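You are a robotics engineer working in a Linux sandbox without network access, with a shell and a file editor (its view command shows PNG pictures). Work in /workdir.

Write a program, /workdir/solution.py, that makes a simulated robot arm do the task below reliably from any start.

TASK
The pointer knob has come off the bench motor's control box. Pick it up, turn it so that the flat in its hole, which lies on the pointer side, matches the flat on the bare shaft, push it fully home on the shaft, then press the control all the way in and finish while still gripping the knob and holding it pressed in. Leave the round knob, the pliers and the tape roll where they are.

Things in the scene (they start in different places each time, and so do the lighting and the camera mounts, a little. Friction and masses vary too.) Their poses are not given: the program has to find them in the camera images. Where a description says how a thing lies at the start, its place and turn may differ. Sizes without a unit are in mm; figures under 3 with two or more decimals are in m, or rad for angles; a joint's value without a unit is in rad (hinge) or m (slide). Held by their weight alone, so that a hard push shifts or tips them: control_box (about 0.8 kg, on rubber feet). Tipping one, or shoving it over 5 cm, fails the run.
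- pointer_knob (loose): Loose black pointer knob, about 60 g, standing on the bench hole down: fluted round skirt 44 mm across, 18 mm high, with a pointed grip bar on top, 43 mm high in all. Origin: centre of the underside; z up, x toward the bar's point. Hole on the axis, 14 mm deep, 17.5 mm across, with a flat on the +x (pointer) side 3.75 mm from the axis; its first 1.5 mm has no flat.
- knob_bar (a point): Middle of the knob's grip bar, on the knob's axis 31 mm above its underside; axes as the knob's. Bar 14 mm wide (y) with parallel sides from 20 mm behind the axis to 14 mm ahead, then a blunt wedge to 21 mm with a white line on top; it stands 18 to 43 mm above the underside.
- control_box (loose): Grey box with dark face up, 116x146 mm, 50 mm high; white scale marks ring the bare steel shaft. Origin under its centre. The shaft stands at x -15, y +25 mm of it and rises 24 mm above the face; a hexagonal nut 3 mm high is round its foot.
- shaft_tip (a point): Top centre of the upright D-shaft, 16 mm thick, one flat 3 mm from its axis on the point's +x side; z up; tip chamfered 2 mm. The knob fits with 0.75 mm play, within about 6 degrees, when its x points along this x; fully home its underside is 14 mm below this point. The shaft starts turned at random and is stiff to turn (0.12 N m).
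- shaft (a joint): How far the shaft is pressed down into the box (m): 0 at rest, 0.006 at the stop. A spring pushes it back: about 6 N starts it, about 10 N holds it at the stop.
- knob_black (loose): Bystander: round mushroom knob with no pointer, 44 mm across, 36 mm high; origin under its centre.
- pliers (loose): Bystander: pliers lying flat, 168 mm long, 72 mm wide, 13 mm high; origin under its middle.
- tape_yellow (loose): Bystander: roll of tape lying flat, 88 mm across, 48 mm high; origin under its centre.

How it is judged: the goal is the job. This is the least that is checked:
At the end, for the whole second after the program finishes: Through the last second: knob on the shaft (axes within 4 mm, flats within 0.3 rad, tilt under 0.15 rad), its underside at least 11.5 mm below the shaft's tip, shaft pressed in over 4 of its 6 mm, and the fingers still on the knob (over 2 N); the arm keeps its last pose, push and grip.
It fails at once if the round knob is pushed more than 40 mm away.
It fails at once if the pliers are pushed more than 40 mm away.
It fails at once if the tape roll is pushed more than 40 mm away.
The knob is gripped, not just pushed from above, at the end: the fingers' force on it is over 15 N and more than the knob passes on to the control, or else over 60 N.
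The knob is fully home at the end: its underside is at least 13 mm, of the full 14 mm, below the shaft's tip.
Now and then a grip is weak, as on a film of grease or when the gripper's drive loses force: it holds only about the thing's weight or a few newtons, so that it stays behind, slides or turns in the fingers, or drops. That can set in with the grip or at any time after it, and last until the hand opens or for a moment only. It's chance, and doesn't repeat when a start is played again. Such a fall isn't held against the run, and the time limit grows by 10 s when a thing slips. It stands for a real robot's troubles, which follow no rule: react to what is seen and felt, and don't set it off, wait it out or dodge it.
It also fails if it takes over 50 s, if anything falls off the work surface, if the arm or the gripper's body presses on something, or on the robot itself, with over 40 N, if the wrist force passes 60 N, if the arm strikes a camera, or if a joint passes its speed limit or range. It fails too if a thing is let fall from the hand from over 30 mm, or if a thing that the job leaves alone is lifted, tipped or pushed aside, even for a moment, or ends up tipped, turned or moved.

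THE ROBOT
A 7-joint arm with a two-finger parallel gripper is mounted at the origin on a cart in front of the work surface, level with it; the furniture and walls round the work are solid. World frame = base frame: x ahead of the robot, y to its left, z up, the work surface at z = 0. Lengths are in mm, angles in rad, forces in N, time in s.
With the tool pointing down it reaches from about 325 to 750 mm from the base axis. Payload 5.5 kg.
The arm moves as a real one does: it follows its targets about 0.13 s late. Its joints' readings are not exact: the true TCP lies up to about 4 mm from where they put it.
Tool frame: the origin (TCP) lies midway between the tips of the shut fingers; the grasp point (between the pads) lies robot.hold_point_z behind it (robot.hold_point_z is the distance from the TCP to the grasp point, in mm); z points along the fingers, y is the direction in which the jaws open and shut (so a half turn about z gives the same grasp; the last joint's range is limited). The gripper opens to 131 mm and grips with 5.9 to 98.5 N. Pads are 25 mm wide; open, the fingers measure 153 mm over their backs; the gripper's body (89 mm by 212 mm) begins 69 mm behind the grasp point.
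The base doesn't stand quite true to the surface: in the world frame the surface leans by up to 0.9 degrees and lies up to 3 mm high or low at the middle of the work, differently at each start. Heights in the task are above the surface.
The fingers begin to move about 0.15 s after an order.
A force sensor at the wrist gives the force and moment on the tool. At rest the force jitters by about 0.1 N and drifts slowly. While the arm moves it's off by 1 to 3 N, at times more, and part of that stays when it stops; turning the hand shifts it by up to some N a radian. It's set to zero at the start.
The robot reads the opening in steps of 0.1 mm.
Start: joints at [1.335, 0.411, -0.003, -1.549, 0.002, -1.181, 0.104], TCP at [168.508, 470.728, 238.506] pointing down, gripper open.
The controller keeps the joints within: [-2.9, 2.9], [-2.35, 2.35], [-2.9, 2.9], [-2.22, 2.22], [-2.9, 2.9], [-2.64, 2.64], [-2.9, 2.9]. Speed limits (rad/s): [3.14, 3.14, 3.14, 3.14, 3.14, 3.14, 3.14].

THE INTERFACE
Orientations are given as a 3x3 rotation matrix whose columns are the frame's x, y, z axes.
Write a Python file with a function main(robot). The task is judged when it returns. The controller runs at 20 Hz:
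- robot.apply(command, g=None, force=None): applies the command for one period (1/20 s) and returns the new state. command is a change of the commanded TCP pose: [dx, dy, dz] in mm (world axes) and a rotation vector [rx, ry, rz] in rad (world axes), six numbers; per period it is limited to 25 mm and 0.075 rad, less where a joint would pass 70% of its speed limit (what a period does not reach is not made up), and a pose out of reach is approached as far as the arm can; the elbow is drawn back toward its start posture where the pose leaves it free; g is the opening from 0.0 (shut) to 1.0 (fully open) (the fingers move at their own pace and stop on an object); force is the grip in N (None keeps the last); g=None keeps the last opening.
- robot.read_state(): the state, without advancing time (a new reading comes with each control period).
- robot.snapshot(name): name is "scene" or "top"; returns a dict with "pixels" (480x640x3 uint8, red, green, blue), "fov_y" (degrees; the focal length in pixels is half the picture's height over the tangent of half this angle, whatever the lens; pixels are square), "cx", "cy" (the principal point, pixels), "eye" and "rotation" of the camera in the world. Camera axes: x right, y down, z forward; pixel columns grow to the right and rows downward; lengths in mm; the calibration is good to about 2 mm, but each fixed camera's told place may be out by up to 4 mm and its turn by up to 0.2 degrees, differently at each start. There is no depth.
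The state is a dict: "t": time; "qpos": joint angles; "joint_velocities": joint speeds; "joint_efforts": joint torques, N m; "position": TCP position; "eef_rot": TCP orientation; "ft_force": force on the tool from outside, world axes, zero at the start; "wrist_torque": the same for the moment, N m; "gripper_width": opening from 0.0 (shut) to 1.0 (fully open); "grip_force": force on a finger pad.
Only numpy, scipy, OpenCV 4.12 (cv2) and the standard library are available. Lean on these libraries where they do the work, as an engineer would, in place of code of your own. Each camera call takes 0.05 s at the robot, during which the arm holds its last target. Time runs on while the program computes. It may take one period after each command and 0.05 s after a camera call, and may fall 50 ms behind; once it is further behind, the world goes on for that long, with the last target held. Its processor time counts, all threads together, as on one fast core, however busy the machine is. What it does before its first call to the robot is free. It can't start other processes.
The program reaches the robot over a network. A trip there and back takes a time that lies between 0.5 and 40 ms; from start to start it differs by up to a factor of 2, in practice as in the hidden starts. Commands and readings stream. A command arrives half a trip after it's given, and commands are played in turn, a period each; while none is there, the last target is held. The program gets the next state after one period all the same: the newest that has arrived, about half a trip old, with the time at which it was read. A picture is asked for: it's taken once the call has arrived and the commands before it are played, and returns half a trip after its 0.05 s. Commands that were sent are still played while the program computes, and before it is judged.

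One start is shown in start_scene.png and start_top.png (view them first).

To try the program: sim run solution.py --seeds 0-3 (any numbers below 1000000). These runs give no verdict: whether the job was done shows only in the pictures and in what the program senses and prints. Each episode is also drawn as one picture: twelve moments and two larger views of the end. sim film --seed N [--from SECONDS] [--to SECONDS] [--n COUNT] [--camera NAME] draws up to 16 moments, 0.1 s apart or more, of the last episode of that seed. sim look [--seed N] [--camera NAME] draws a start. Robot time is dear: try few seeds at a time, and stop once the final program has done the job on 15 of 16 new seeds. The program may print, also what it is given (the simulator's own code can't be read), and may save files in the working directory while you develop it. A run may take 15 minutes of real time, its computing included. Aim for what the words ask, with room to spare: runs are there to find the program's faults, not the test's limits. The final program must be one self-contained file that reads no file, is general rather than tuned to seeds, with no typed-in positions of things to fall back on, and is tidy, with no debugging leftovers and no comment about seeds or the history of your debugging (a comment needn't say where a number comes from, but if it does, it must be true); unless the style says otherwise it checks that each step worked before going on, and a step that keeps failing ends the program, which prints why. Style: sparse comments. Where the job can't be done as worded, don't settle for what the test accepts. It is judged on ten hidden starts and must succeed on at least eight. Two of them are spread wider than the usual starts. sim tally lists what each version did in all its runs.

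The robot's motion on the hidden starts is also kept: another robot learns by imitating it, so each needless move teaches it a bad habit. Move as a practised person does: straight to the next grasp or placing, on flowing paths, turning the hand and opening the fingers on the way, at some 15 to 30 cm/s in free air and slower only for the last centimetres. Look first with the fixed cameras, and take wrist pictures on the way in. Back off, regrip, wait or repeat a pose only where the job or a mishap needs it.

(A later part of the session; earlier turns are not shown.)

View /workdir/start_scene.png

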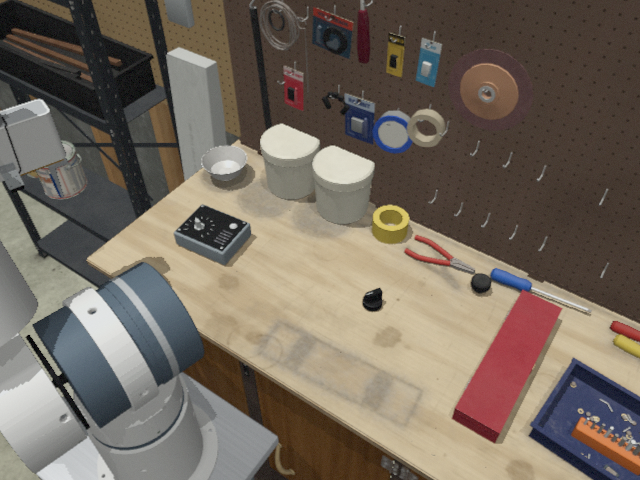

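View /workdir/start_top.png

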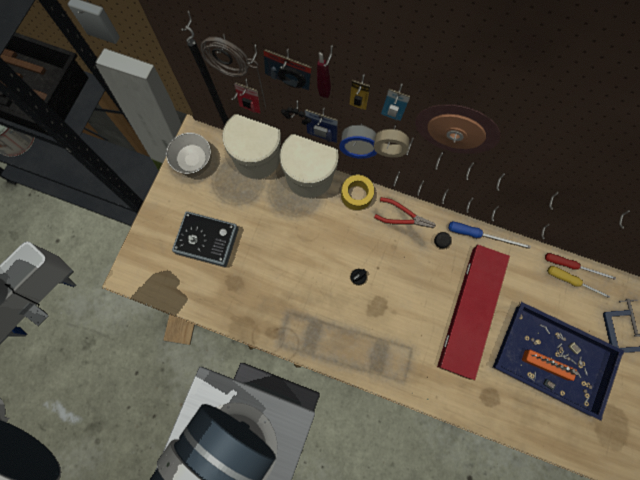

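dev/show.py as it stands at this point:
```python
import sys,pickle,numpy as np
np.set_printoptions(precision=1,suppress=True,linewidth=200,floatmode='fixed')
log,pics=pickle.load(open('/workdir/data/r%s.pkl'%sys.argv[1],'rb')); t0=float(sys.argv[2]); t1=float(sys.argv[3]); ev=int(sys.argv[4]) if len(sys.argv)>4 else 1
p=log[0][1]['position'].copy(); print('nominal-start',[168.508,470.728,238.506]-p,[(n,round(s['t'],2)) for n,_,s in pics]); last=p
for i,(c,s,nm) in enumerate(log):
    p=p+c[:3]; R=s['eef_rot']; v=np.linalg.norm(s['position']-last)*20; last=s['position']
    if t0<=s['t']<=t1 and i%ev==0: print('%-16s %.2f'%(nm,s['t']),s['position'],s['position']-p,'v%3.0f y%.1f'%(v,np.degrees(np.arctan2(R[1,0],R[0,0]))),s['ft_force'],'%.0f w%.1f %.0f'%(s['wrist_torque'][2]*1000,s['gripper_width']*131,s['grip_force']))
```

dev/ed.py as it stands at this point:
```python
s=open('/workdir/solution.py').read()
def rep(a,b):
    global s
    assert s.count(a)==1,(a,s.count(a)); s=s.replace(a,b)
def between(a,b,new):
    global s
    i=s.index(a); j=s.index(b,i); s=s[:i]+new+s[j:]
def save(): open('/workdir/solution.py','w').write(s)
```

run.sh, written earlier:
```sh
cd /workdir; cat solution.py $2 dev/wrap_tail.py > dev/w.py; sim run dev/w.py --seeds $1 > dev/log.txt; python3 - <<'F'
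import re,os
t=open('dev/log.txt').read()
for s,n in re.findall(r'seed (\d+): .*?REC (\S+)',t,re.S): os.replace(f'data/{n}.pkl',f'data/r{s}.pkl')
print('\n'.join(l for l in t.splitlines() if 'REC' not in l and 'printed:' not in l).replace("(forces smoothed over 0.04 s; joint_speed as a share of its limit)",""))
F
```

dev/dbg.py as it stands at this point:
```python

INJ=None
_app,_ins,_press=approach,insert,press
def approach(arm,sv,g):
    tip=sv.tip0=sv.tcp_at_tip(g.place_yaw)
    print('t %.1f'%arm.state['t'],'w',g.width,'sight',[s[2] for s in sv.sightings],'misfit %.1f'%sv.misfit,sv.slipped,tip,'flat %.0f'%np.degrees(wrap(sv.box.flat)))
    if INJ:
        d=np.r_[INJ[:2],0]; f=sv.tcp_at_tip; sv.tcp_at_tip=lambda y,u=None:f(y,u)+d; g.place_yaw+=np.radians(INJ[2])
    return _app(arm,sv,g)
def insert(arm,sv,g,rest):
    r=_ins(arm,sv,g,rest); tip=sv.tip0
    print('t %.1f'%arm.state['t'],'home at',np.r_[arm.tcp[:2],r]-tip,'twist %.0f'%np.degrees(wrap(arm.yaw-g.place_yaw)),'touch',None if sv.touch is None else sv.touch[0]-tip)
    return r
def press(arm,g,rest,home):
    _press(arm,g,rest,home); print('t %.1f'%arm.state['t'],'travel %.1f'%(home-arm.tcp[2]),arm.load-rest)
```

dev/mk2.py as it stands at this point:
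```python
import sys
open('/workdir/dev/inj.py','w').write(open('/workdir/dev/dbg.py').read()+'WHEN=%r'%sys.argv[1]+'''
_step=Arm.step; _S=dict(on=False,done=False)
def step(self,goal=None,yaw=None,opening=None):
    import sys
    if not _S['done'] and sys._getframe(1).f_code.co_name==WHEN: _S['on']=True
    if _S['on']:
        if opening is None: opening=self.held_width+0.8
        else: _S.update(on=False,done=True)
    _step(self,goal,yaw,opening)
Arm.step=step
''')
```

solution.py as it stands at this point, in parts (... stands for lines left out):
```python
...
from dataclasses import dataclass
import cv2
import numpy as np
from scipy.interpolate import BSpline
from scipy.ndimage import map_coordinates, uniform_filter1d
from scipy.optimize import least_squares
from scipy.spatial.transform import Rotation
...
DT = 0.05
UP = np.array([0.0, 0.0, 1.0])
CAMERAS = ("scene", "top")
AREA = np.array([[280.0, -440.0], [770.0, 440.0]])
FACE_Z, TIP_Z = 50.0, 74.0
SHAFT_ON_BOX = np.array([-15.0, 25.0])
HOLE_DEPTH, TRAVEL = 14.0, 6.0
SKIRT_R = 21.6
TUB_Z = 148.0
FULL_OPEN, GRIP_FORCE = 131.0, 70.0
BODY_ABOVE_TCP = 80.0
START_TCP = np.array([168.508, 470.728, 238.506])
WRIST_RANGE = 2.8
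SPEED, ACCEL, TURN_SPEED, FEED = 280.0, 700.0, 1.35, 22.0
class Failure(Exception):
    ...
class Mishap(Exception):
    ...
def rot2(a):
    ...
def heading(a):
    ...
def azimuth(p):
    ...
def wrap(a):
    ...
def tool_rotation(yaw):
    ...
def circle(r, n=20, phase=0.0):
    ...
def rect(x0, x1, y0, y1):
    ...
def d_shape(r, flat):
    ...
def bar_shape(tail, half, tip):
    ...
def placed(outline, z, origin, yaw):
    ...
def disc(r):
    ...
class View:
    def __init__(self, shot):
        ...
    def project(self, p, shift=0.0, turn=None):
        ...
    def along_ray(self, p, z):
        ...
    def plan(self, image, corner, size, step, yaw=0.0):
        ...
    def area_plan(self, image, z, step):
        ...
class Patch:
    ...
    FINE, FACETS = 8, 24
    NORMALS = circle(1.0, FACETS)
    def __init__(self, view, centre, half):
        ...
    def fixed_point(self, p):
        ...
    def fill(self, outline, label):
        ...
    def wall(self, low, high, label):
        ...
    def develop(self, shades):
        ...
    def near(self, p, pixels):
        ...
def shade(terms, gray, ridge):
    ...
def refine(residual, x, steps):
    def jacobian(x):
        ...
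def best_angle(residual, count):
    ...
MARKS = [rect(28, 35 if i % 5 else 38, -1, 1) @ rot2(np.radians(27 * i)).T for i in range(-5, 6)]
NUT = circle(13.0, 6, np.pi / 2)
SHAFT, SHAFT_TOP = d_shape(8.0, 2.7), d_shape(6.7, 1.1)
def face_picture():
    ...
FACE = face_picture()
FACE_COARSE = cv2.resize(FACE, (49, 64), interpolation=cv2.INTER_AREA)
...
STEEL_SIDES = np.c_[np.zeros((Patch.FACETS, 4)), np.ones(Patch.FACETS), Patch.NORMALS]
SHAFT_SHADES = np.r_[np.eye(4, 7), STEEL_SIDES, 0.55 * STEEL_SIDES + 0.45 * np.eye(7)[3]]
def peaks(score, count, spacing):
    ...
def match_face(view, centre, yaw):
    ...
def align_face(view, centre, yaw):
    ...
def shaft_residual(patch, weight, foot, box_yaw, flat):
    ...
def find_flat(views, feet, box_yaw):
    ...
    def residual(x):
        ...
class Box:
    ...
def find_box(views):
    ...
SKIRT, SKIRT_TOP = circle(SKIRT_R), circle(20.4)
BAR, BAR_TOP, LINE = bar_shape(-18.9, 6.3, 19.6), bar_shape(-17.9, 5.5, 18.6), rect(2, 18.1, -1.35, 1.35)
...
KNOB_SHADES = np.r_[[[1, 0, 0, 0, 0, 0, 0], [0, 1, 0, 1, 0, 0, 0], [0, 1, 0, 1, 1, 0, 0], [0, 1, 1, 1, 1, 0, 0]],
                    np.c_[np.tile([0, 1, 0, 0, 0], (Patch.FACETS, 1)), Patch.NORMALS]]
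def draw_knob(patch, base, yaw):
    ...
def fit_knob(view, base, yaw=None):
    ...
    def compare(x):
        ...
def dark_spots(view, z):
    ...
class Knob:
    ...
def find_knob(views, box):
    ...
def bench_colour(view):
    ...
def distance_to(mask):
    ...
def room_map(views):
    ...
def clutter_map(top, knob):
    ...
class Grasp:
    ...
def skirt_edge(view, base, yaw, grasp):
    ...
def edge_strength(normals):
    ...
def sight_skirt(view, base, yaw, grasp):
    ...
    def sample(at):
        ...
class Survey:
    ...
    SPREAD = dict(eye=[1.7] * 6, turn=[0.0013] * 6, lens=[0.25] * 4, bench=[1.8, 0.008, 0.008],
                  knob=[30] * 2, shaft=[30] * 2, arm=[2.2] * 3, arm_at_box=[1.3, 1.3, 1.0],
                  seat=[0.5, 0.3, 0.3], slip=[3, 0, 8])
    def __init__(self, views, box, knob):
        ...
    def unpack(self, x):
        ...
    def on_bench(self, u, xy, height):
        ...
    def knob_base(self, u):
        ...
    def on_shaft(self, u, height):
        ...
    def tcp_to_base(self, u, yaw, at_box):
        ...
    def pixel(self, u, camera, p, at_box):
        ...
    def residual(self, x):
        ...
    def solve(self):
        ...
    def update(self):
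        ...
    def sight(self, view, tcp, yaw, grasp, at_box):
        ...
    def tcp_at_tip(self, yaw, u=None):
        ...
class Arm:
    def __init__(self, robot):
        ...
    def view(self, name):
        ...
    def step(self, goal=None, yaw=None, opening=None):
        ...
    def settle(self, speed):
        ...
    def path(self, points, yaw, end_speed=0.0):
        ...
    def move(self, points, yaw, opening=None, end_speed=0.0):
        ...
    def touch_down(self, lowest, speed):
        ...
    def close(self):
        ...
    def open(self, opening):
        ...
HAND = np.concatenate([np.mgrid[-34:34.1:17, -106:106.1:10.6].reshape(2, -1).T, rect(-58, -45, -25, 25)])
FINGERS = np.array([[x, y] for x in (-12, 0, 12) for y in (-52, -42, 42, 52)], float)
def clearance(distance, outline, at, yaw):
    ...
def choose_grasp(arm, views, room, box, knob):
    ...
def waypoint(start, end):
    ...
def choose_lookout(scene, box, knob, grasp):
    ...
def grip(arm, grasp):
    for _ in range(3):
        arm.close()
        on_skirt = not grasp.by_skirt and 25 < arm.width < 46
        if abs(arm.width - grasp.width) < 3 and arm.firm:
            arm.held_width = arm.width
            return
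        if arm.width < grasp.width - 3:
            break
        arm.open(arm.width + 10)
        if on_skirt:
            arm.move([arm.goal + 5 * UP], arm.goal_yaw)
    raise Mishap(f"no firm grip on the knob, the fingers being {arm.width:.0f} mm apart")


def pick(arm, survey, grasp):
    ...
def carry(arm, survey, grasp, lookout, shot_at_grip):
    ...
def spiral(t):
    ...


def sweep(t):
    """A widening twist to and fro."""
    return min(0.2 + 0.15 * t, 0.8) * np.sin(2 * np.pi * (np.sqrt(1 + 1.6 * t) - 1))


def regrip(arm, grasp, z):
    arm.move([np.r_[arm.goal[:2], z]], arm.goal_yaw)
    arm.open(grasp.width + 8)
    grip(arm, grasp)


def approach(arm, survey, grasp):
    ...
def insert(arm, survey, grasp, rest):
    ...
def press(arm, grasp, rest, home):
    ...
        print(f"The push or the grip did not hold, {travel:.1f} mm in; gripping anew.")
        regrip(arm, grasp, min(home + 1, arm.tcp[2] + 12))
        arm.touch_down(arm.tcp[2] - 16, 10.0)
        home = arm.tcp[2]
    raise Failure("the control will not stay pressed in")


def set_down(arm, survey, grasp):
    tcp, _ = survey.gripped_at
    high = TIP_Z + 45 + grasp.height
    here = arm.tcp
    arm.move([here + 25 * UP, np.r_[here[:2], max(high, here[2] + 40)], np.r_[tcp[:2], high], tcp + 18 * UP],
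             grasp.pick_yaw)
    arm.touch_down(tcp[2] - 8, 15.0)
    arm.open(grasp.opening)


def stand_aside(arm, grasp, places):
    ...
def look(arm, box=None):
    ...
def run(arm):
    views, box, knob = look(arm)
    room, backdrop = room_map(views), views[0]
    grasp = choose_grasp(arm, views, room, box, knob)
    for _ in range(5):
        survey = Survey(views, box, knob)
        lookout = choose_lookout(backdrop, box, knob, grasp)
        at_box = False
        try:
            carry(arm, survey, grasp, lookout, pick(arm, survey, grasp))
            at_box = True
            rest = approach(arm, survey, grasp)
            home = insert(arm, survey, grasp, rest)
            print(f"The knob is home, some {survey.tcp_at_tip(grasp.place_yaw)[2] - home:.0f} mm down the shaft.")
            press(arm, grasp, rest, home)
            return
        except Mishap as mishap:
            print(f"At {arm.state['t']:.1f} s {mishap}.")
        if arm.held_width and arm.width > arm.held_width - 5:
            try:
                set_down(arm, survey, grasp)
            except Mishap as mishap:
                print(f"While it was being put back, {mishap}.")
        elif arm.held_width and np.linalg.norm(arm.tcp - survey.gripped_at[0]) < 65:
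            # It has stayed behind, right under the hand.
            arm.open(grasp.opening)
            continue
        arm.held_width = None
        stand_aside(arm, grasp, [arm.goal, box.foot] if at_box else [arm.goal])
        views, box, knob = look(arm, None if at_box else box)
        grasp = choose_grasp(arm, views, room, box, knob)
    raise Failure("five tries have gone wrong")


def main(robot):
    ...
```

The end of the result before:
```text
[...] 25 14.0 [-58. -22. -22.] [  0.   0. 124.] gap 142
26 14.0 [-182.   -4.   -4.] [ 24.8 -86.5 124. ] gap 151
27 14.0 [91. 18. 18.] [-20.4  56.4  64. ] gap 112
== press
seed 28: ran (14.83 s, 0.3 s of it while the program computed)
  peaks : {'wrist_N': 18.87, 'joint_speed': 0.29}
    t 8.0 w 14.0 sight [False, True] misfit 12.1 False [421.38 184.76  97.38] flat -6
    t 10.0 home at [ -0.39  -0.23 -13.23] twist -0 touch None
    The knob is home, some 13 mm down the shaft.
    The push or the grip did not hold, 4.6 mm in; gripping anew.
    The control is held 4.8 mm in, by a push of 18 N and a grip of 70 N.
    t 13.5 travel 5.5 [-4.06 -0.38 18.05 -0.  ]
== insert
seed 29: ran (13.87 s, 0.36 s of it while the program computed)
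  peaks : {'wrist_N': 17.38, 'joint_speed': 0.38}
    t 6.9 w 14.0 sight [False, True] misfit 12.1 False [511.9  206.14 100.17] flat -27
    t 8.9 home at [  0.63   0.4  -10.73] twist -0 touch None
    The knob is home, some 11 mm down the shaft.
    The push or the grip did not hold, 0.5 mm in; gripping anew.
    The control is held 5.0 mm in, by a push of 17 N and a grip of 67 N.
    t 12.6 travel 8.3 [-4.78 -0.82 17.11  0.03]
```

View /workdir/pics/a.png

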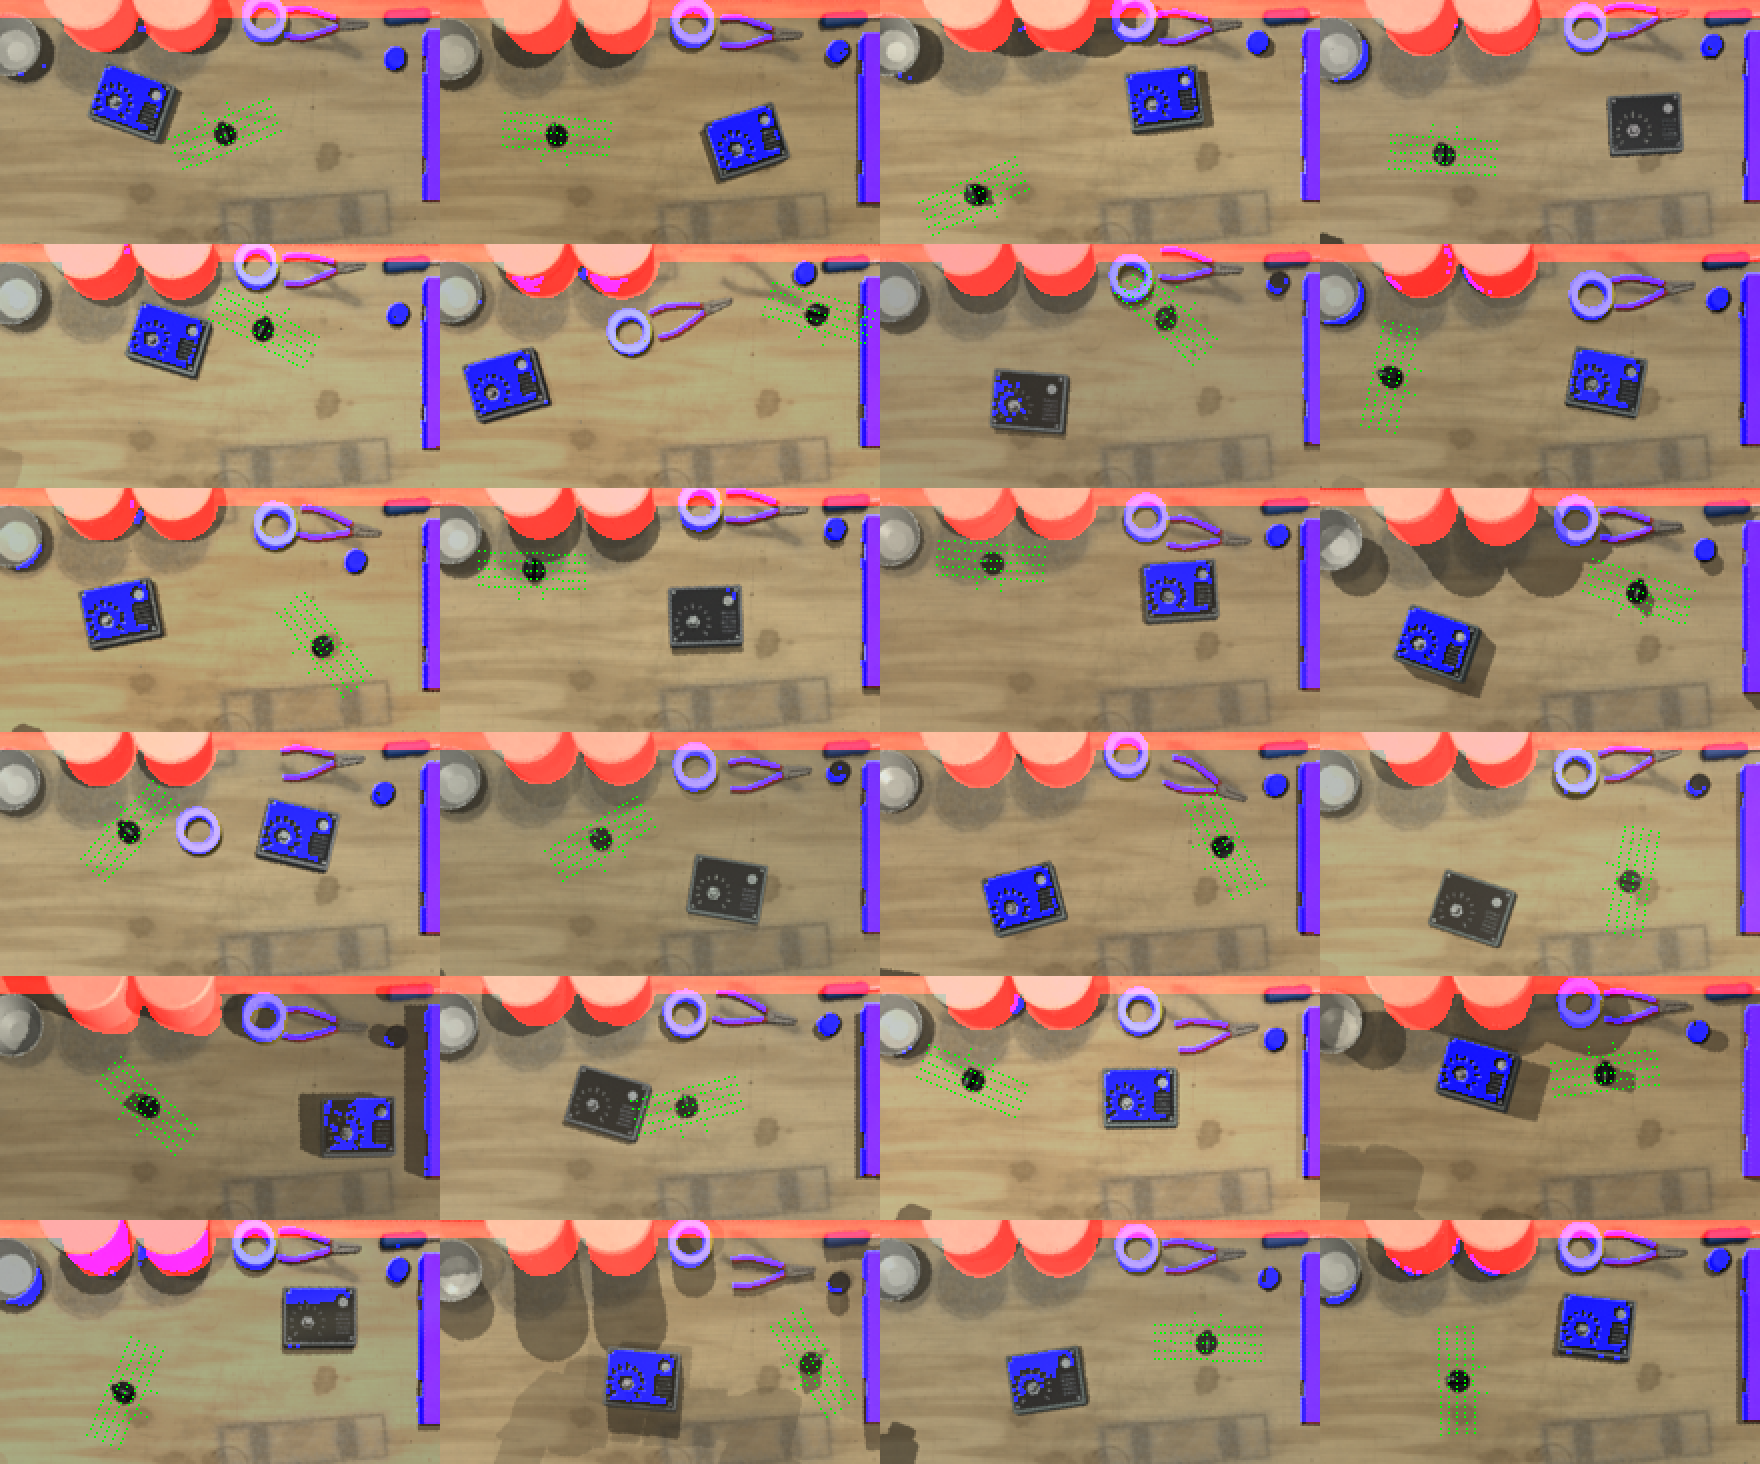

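```bash
cd /workdir; python3 dev/show.py 29 7.9 12.7 1 | cut -c1-130
```

```text
nominal-start [1.8 3.0 2.4] [('scene', 0.07), ('top', 0.13), ('scene', 4.53), ('scene', 6.9)]
step<move        7.90 [512.0 206.2 111.5] [1.9 3.1 6.4] v 46 y153.4 [-1.5  0.4 -1.0] -6 w13.7 70
step<approach    7.95 [512.0 206.2 109.8] [2.0 3.1 5.8] v 33 y153.4 [-2.3  0.1 -1.1] -4 w13.7 70
step<approach    8.00 [512.1 206.3 108.7] [2.0 3.2 5.8] v 23 y153.4 [-1.4  0.3 -0.9] -1 w13.7 70
step<approach    8.05 [512.3 206.3 107.8] [2.2 3.2 6.0] v 18 y153.4 [-1.0  0.5 -0.1] 2 w13.7 70
step<approach    8.10 [512.4 206.4 106.8] [2.3 3.2 6.1] v 20 y153.4 [-1.5  0.4 -0.1] 10 w13.7 70
step<insert      8.15 [512.3 206.3 105.7] [2.3 3.2 6.1] v 22 y153.4 [-1.5 -0.5 -0.2] 1 w13.7 70
step<insert      8.20 [512.2 206.3 104.5] [2.2 3.2 6.0] v 24 y153.4 [-1.7  0.1 -0.7] -2 w13.7 70
step<insert      8.25 [512.1 206.3 103.3] [2.1 3.2 5.9] v 24 y153.4 [-1.7  0.4 -0.8] 2 w13.7 70
step<insert      8.30 [512.1 206.2 102.1] [2.0 3.1 5.8] v 24 y153.4 [-1.5 -0.4 -0.4] 3 w14.1 0
step<insert      8.35 [512.1 206.3 101.0] [2.0 3.1 5.7] v 23 y153.4 [-1.6  0.2 -0.5] -3 w14.4 1
step<insert      8.40 [512.3 206.4  99.9] [2.2 3.3 5.8] v 22 y153.4 [-0.9  0.4 -0.5] -1 w14.5 1
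step<insert      8.45 [512.3 206.5  98.8] [2.3 3.4 5.8] v 22 y153.4 [-0.2  0.7 -0.4] 0 w14.5 1
step<insert      8.50 [512.4 206.4  97.7] [2.3 3.3 5.8] v 23 y153.4 [-1.1  0.5 -0.5] -1 w14.5 2
step<insert      8.55 [512.4 206.4  96.6] [2.3 3.3 5.7] v 22 y153.4 [-1.1  1.3 -0.1] -9 w14.5 2
step<insert      8.60 [512.4 206.4  95.4] [2.3 3.3 5.7] v 22 y153.4 [-0.6  1.7 -0.7] -13 w14.5 2
step<insert      8.65 [512.4 206.4  94.3] [2.3 3.3 5.7] v 22 y153.4 [-0.3  1.5 -0.9] -5 w14.5 2
step<insert      8.70 [512.4 206.5  93.2] [2.3 3.3 5.7] v 22 y153.4 [0.1 1.1 0.1] -7 w14.5 3
step<insert      8.75 [512.4 206.5  92.1] [2.2 3.3 5.7] v 22 y153.4 [0.2 1.0 0.0] 0 w14.5 3
step<insert      8.80 [512.4 206.5  91.0] [2.2 3.3 5.7] v 22 y153.4 [0.5 1.5 0.8] -11 w14.5 3
step<insert      8.85 [512.4 206.5  89.9] [2.2 3.3 5.7] v 22 y153.4 [0.7 1.3 1.1] -6 w14.5 3
step<insert      8.90 [512.5 206.5  88.9] [2.2 3.3 5.8] v 20 y153.4 [-0.4  1.4  4.5] 3 w14.5 3
step<move        8.95 [512.7 206.5  88.2] [2.3 3.3 4.9] v 16 y153.4 [-0.1  1.4  5.5] 8 w14.5 3
step<move        9.00 [512.7 206.5  87.1] [2.3 3.3 3.2] v 21 y153.4 [0.3 0.9 6.0] 1 w14.5 3
step<move        9.05 [512.6 206.5  86.4] [2.3 3.2 1.6] v 14 y153.4 [-0.2  1.7  6.0] 5 w14.5 3
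step<move        9.10 [512.6 206.5  86.4] [2.3 3.2 0.6] v  1 y153.4 [-0.1  1.6  6.1] -5 w14.5 3
step<move        9.15 [512.6 206.5  86.5] [ 2.3  3.2 -0.2] v  3 y153.4 [-0.1  1.7  6.3] -3 w14.5 3
step<move        9.20 [512.5 206.5  86.5] [ 2.2  3.2 -1.1] v  2 y153.4 [0.5 1.8 6.2] -4 w14.5 3
step<move        9.25 [512.5 206.4  86.5] [ 2.1  3.2 -1.4] v  1 y153.4 [1.0 2.3 6.1] -4 w14.5 3
step<move        9.30 [512.3 206.4  86.7] [ 1.9  3.1 -1.4] v  5 y153.4 [2.1 2.7 6.2] -20 w14.5 4
step<open        9.35 [512.1 206.3  86.8] [ 1.8  3.1 -1.3] v  4 y153.4 [3.0 3.0 6.2] -19 w14.7 5
step<open        9.40 [511.9 206.3  86.8] [ 1.6  3.0 -1.3] v  4 y153.4 [3.0 3.2 6.1] -28 w14.7 5
step<open        9.45 [511.8 206.2  86.8] [ 1.5  3.0 -1.2] v  2 y153.4 [3.5 3.1 6.4] -23 w14.7 6
step<open        9.50 [510.8 205.7  86.7] [ 0.4  2.5 -1.4] v 25 y153.4 [-1.0  0.9  1.5] 8 w16.3 0
step<open        9.55 [508.1 204.4  85.6] [-2.2  1.1 -2.4] v 62 y153.4 [-3.3 -0.4 -1.9] -4 w20.0 0
step<close       9.60 [508.6 204.5  86.1] [-1.7  1.2 -1.9] v 14 y153.4 [-0.5  0.4 -0.2] 3 w21.3 0
step<close       9.65 [509.4 204.8  86.8] [-0.9  1.5 -1.2] v 22 y153.4 [-1.1 -0.6  0.8] 1 w21.7 0
step<close       9.70 [509.8 205.1  86.8] [-0.5  1.8 -1.3] v 10 y153.4 [-1.3  0.6 -0.2] -1 w21.9 0
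step<close       9.75 [509.9 205.2  87.1] [-0.4  1.9 -0.9] v  7 y153.4 [-1.8  1.0  0.2] -4 w20.2 0
step<close       9.80 [510.7 205.9  87.7] [ 0.4  2.7 -0.4] v 26 y153.4 [ 1.2  4.7 -1.2] -21 w14.4 67
step<close       9.85 [510.7 206.0  88.2] [0.4 2.7 0.1] v  9 y153.4 [-2.1  1.0 -0.7] -1 w14.3 67
step<settle      9.90 [511.0 205.9  88.7] [0.7 2.6 0.6] v 12 y153.4 [-1.2  1.0 -0.2] -0 w14.3 67
step<touch_down  9.95 [511.2 205.8  89.1] [0.9 2.5 1.6] v 10 y153.4 [-1.6  0.8 -0.5] 5 w14.3 67
step<touch_down  10.00 [511.4 205.9  89.4] [1.1 2.6 2.4] v  8 y153.4 [-1.7  0.5 -0.7] 3 w14.3 67
step<touch_down  10.05 [511.4 205.9  89.5] [1.1 2.6 3.0] v  2 y153.4 [-1.8  0.2 -0.4] -4 w14.3 67
step<touch_down  10.10 [511.4 205.8  89.5] [1.0 2.6 3.4] v  2 y153.4 [-1.8  0.3 -0.5] 1 w14.3 67
step<touch_down  10.15 [511.4 205.8  89.6] [1.0 2.6 4.0] v  2 y153.4 [-1.4  0.7 -0.8] 7 w14.3 67
step<touch_down  10.20 [511.3 205.8  89.6] [1.0 2.5 4.5] v  1 y153.4 [-1.5  0.7 -0.6] -4 w14.3 67
step<touch_down  10.25 [511.5 205.9  89.6] [1.1 2.6 5.0] v  3 y153.4 [-2.0  0.3 -0.5] -1 w14.3 67
step<touch_down  10.30 [511.7 206.0  89.5] [1.3 2.7 5.5] v  4 y153.4 [-2.9  0.1  0.2] 20 w14.3 67
step<touch_down  10.35 [511.8 206.0  89.5] [1.5 2.8 5.9] v  3 y153.4 [-4.3 -0.9  0.5] 23 w14.3 67
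step<touch_down  10.40 [512.1 206.1  89.4] [1.8 2.9 6.4] v  6 y153.4 [-4.9 -1.1  0.3] 32 w14.3 67
step<touch_down  10.45 [512.8 206.5  89.3] [2.5 3.2 6.8] v 17 y153.4 [-3.5 -0.7  0.7] 27 w14.3 67
step<touch_down  10.50 [513.1 206.6  88.5] [2.8 3.4 6.5] v 17 y153.4 [-3.6 -1.0  0.6] 22 w14.3 67
step<touch_down  10.55 [513.1 206.7  87.5] [2.7 3.4 5.9] v 21 y153.4 [-3.8 -0.6  2.0] 16 w14.3 67
step<touch_down  10.60 [513.2 206.7  86.9] [2.9 3.4 5.8] v 12 y153.4 [-4.5 -0.5  4.7] 30 w14.3 67
step<touch_down  10.65 [513.2 206.7  86.1] [2.9 3.4 1.6] v 15 y153.4 [-4.9 -0.8  5.2] 22 w14.3 67
step<press       10.70 [513.1 206.6  85.5] [2.8 3.4 1.7] v 14 y153.4 [-3.9 -0.5  5.4] 15 w14.3 67
step<press       10.75 [513.2 206.6  85.7] [2.8 3.4 2.6] v  5 y153.4 [-4.7 -0.5  6.0] 17 w14.3 67
step<press       10.80 [513.2 206.7  85.9] [2.9 3.4 3.5] v  4 y153.4 [-4.8 -0.7  6.2] 18 w14.3 67
step<press       10.85 [513.1 206.6  85.6] [2.8 3.4 3.9] v  6 y153.4 [-3.7 -0.2  5.4] 18 w14.3 67
step<press       10.90 [513.1 206.6  85.8] [2.8 3.3 4.8] v  4 y153.4 [-4.0 -0.4  5.7] 17 w14.3 67
step<press       10.95 [513.1 206.6  85.8] [2.8 3.4 5.5] v  1 y153.4 [-4.1 -0.4  5.6] 18 w14.3 67
step<press       11.00 [513.1 206.6  85.3] [2.8 3.3 5.7] v 10 y153.4 [-4.3 -0.2  6.2] 22 w14.3 67
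step<press       11.05 [513.2 206.6  84.7] [2.8 3.4 5.6] v 13 y153.4 [-4.3 -0.7  6.6] 23 w14.3 67
step<press       11.10 [513.2 206.6  84.1] [2.9 3.4 4.9] v 12 y153.4 [-4.8 -0.8  6.8] 24 w14.3 67
step<press       11.15 [513.2 206.6  83.5] [2.9 3.4 4.4] v 11 y153.4 [-4.7 -0.6  7.7] 25 w14.3 67
step<press       11.20 [513.3 206.6  83.2] [2.9 3.4 4.0] v  7 y153.4 [-4.8 -1.0  7.5] 21 w14.3 67
step<press       11.25 [513.3 206.6  83.1] [2.9 3.4 3.9] v  3 y153.4 [-5.0 -1.0  7.7] 29 w14.3 67
step<press       11.30 [513.3 206.6  83.0] [2.9 3.4 4.0] v  1 y153.4 [-4.9 -0.9  7.6] 26 w14.3 67
step<press       11.35 [513.3 206.6  83.0] [2.9 3.4 4.1] v  0 y153.4 [-4.7 -1.0  7.9] 31 w14.3 67
step<press       11.40 [513.3 206.6  83.0] [2.9 3.4 4.2] v  1 y153.4 [-4.6 -1.0  7.7] 24 w14.3 67
step<press       11.45 [513.3 206.6  82.9] [2.9 3.4 4.3] v  2 y153.4 [-4.4 -1.2  7.8] 19 w14.3 67
step<press       11.50 [513.3 206.6  82.7] [2.9 3.4 4.3] v  3 y153.4 [-4.6 -1.2  7.9] 27 w14.3 67
step<press       11.55 [513.3 206.6  82.6] [2.9 3.4 4.3] v  3 y153.4 [-4.8 -1.0  7.9] 23 w14.3 67
step<press       11.60 [513.3 206.6  82.4] [2.9 3.4 4.3] v  3 y153.4 [-4.9 -1.1  8.1] 20 w14.3 67
step<press       11.65 [513.3 206.6  82.3] [2.9 3.4 4.3] v  3 y153.4 [-5.0 -0.9  7.9] 24 w14.3 67
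step<press       11.70 [513.3 206.6  82.2] [2.9 3.4 4.3] v  3 y153.4 [-5.0 -1.2  8.3] 24 w14.3 67
step<press       11.75 [513.3 206.6  82.0] [2.9 3.3 4.3] v  3 y153.4 [-5.0 -0.9  8.3] 36 w14.3 67
step<press       11.80 [513.3 206.6  81.9] [2.9 3.3 4.3] v  3 y153.4 [-5.0 -0.8  8.3] 30 w14.3 67
step<press       11.85 [513.3 206.6  81.8] [2.9 3.3 4.3] v  3 y153.4 [-5.2 -0.9  8.1] 29 w14.3 67
step<press       11.90 [513.3 206.6  81.6] [2.9 3.3 4.3] v  3 y153.4 [-5.4 -0.8  8.4] 27 w14.3 67
step<press       11.95 [513.3 206.6  81.5] [2.9 3.3 4.4] v  2 y153.4 [-5.1 -0.8  8.9] 22 w14.3 67
step<press       12.00 [513.3 206.6  81.4] [2.9 3.4 4.4] v  2 y153.4 [-5.3 -0.7  9.9] 21 w14.3 67
step<press       12.05 [513.3 206.6  81.4] [3.0 3.4 4.4] v  1 y153.4 [-5.3 -0.5 10.7] 28 w14.3 67
step<press       12.10 [513.3 206.6  81.3] [3.0 3.4 4.5] v  1 y153.4 [-5.5 -0.5 11.6] 21 w14.3 67
step<press       12.15 [513.3 206.6  81.3] [3.0 3.4 4.5] v  1 y153.4 [-5.7 -0.5 12.4] 31 w14.3 67
step<press       12.20 [513.4 206.6  81.2] [3.0 3.4 4.6] v  1 y153.4 [-5.9 -0.6 13.2] 21 w14.3 67
step<press       12.25 [513.4 206.6  81.2] [3.0 3.4 4.6] v  1 y153.4 [-6.0 -0.7 13.9] 30 w14.3 67
step<press       12.30 [513.4 206.7  81.2] [3.0 3.4 4.6] v  1 y153.4 [-6.1 -0.5 14.4] 25 w14.3 67
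step<press       12.35 [513.4 206.7  81.2] [3.1 3.4 4.6] v  0 y153.4 [-6.3 -0.5 15.0] 22 w14.3 67
step<press       12.40 [513.4 206.7  81.2] [3.1 3.4 4.6] v  0 y153.4 [-6.3 -0.5 15.5] 19 w14.3 67
step<press       12.45 [513.4 206.7  81.1] [3.1 3.4 4.6] v  0 y153.4 [-6.3 -0.5 16.0] 28 w14.3 67
step<press       12.50 [513.4 206.7  81.1] [3.1 3.4 4.6] v  0 y153.4 [-6.3 -0.4 16.2] 25 w14.3 67
step<press       12.55 [513.4 206.7  81.1] [3.1 3.4 4.6] v  0 y153.4 [-6.2 -0.4 16.2] 26 w14.3 67
```

```bash
cd /workdir; python3 - <<'E'
import sys; sys.path.insert(0,'dev')
from ed import *
between("def regrip(","def approach","")
between("def insert(","def set_down",'''def insert(arm, survey, rest, regrip_z, trust_depth):
    """Feed the knob over the shaft, feeling for the fit. Returns the TCP's height at which it is home.

    While the knob is held up, the shaft's spring keeps a light push on it and snaps in once the fit is found.
    Home is known by the depth or, failing that, by the flats resisting a twist. None means a weak grip.
    """
    yaw = arm.goal_yaw
    tip_z = survey.tcp_at_tip(yaw)[2]
    aim = centre = arm.goal[:2]
    give, z, twist = np.zeros(2), arm.goal[2], 0.0
    last_z = onset = arm.tcp[2]
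    circled, swept, slid, blocked, keyed = 0.0, 0.0, 0.0, False, False
    deadline = arm.state["t"] + 10
    while arm.state["t"] < deadline:
        if not arm.firm and (blocked or z < regrip_z):
            return None
        *sideways, push, torque = arm.load - rest
        side = np.linalg.norm(sideways)
        give = give + 1.5 * DT * np.array(sideways) * np.clip(side - 1.2, 0, 6) / (side + 1e-6)
        keyed = keyed or abs(torque) > 0.09
        if keyed:
            twist += 6 * DT * (torque - np.clip(torque, -0.03, 0.03))

        # Going down against a drag is the knob sliding up in a slippery grip, not the shaft going in.
        if 1.0 < push - 0.6 * side < 3.5:
            slid = np.clip(slid + last_z - arm.tcp[2], 0, 8.5)
        last_z = arm.tcp[2]
        if push < 4.5:
            onset = last_z
        depth = tip_z - last_z

        if push < (3.0 if blocked else 4.0):
            if depth > HOLE_DEPTH + 16:
                raise Mishap("the knob missed the shaft")
            if blocked and side > 2:
                give = give + (arm.tcp - arm.goal)[:2]
            blocked = False
            z -= FEED * DT
        else:
            if not blocked:
                blocked, z = True, last_z - 3
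                if trust_depth and survey.touch is None and depth < 6:
                    survey.touch = arm.tcp, arm.yaw
                    survey.update()
                    *aim, tip_z = survey.tcp_at_tip(yaw)
            deep = trust_depth and max(tip_z - onset, tip_z - last_z - 3.5) - slid > HOLE_DEPTH - 3.5
            if (deep or keyed) and push > (7.0 if swept else 4.5) and side < 4 and abs(torque) < 0.07:
                return min(onset - 0.5, last_z + 5)
            z += DT * (np.clip(0.4 * (push - 10), 0, 5) + np.clip(3 * (push - 7.5), -8, 0))
            gap = np.linalg.norm(aim - centre)
            if gap > 0.5 and not (keyed or deep):
                centre = centre + (aim - centre) * min(1, 8 * DT / gap)
            elif not (keyed or deep):
                # A side load means the tip has found the hole's mouth, and only the flats are left to match.
                circled += DT if side < 2.5 else 0
                swept += DT
                twist = sweep(swept)
        wrist = np.clip(yaw + twist - azimuth(centre), -WRIST_RANGE, WRIST_RANGE)
        arm.step(np.r_[centre + spiral(circled) + give, z], azimuth(centre) + wrist)
    if keyed and blocked:
        return min(onset, last_z + 5)
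    raise Mishap("the knob would not go on the shaft")


def press(arm, rest, home):
    """Push the control to its stop. Returns whether it gave as far as it should and push and grip hold."""
    short_of_stop = home - TRAVEL + 1.4
    z, steady, last_z = max(arm.goal[2], short_of_stop), 0, np.inf
    deadline = arm.state["t"] + 5
    while steady < 7 and arm.firm and arm.state["t"] < deadline and home - arm.tcp[2] < TRAVEL + 3.5:
        push = arm.force[2] - rest[2]
        sinking, last_z = last_z - arm.tcp[2] > 6 * DT, arm.tcp[2]
        if z > short_of_stop and push < 11:
            z = max(z - 14 * DT, short_of_stop)
        elif not sinking:
            # The stop is very stiff, so the last of the travel is crept through.
            z -= DT * np.clip(0.35 * (np.clip(push, 18, 26) - push), -5, 3)
        arm.step(np.r_[arm.goal[:2], z])
        steady = steady + 1 if 14 < push < 32 else 0
    return steady == 7 and arm.weak_periods == 0 and home - arm.tcp[2] > TRAVEL - 2.5


def fit_and_press(arm, survey, grasp, regrip_z):
    rest = approach(arm, survey, grasp)
    for attempt in range(4):
        home = insert(arm, survey, rest, regrip_z, trust_depth=attempt == 0)
        if home is not None and press(arm, rest, home):
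            print(f"Done: the knob went about {survey.tcp_at_tip(arm.yaw)[2] - home:.0f} mm down the shaft, and the "
                  f"control is held {home - arm.tcp[2]:.1f} mm in with a push of {arm.force[2] - rest[2]:.0f} N "
                  f"and a grip of {arm.state['grip_force']:.0f} N.")
            return
        print(f"At {arm.state['t']:.1f} s the grip or the push did not hold; gripping anew on the shaft.")
        arm.move([np.r_[arm.goal[:2], min(regrip_z, arm.tcp[2] + 4)]], arm.goal_yaw)
        arm.open(grasp.width + 8)
        arm.move([np.r_[arm.goal[:2], regrip_z]], arm.goal_yaw)
        grip(arm, grasp)
    raise Failure("the control will not stay pressed in")


''')
between("            carry(arm, survey, grasp, lookout, pick","            return\n        except",'''            shot = pick(arm, survey, grasp)
            # From here the fingers can take the knob whether it stands on the tip or is home.
            regrip_z = survey.tcp_at_tip(grasp.place_yaw)[2] - HOLE_DEPTH / 2
            carry(arm, survey, grasp, lookout, shot)
            at_box = True
            fit_and_press(arm, survey, grasp, regrip_z)
''')
rep("# From here the fingers can take","# At this height the fingers can take")
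rep("""        if on_skirt:
            arm.move""","""        if on_skirt:
            arm.move""")
save()
E
cat > dev/dbg.py <<'E'

INJ=None
_app,_ins,_press=approach,insert,press
def approach(arm,sv,g):
    tip=sv.tip0=sv.tcp_at_tip(g.place_yaw); sv.y0=g.place_yaw
    print('t %.1f'%arm.state['t'],'w',g.width,'sight',[s[2] for s in sv.sightings],'misfit %.1f'%sv.misfit,sv.slipped,tip,'flat %.0f'%np.degrees(wrap(sv.box.flat)))
    if INJ:
        d=np.r_[INJ[:2],0]; f=sv.tcp_at_tip; sv.tcp_at_tip=lambda y,u=None:f(y,u)+d; g.place_yaw+=np.radians(INJ[2])
    return _app(arm,sv,g)
def insert(arm,sv,*a,**k):
    r=_ins(arm,sv,*a,**k); tip=sv.tip0
    if r: print('t %.1f'%arm.state['t'],'home at',np.r_[arm.tcp[:2],r]-tip,'twist %.0f'%np.degrees(wrap(arm.yaw-sv.y0)),'touch',None if sv.touch is None else sv.touch[0]-tip)
    return r
E
sed -i "s/co_name==WHEN/co_name==WHEN/" dev/mk2.py
r(){ python3 dev/mk2.py "$2"; echo "$3" >> dev/inj.py; echo "== $2 $3"; bash dev/run.sh $1 dev/inj.py | grep -v '^. run\|drawn'; }
r 28 press; r 29 insert "INJ=[0,0,35]";  r 10 press
```

```text
== press 
seed 28: ran (17.86 s, 0.33 s of it while the program computed)
  peaks : {'wrist_N': 23.51, 'joint_speed': 0.29}
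    t 7.9 w 14.0 sight [False, True] misfit 13.7 False [421.45 184.82  97.28] flat -6
    t 10.0 home at [ -0.42  -0.23 -13.22] twist -0 touch None
    At 10.4 s the grip or the push did not hold; gripping anew on the shaft.
    At 12.1 s the grip or the push did not hold; gripping anew on the shaft.
    t 15.1 home at [ 0.4  -0.41 -4.  ] twist -18 touch None
    Done: the knob went about 4 mm down the shaft, and the control is held 6.3 mm in with a push of 23 N and a grip of 70 N.
== insert INJ=[0,0,35]
seed 29: ran (15.42 s, 0.31 s of it while the program computed)
  peaks : {'wrist_N': 17.18, 'joint_speed': 0.38}
    t 6.9 w 14.0 sight [False, True] misfit 12.1 False [511.9  206.14 100.17] flat -27
    At 8.4 s the grip or the push did not hold; gripping anew on the shaft.
    t 11.7 home at [  1.1    2.7  -10.79] twist 19 touch [-0.68 -0.68 -0.98]
    Done: the knob went about 11 mm down the shaft, and the control is held 8.7 mm in with a push of 17 N and a grip of 69 N.
== press 
seed 10: ran (27.57 s, 0.35 s of it while the program computed)
  peaks : {'wrist_N': 17.61, 'joint_speed': 0.37}
    At 5.5 s the knob slipped out of the fingers.
    t 10.8 w 41.0 sight [False, True] misfit 5.3 False [ 539.76 -143.09   75.19] flat 23
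    t 21.3 home at [ -2.4    1.4  -12.78] twist -45 touch [ 0.21 -0.07 -1.34]
    At 21.7 s the grip or the push did not hold; gripping anew on the shaft.
    t 24.9 home at [-1.68  1.18 -6.47] twist -69 touch [ 0.21 -0.07 -1.34]
    Done: the knob went about 6 mm down the shaft, and the control is held 5.9 mm in with a push of 18 N and a grip of 70 N.
```

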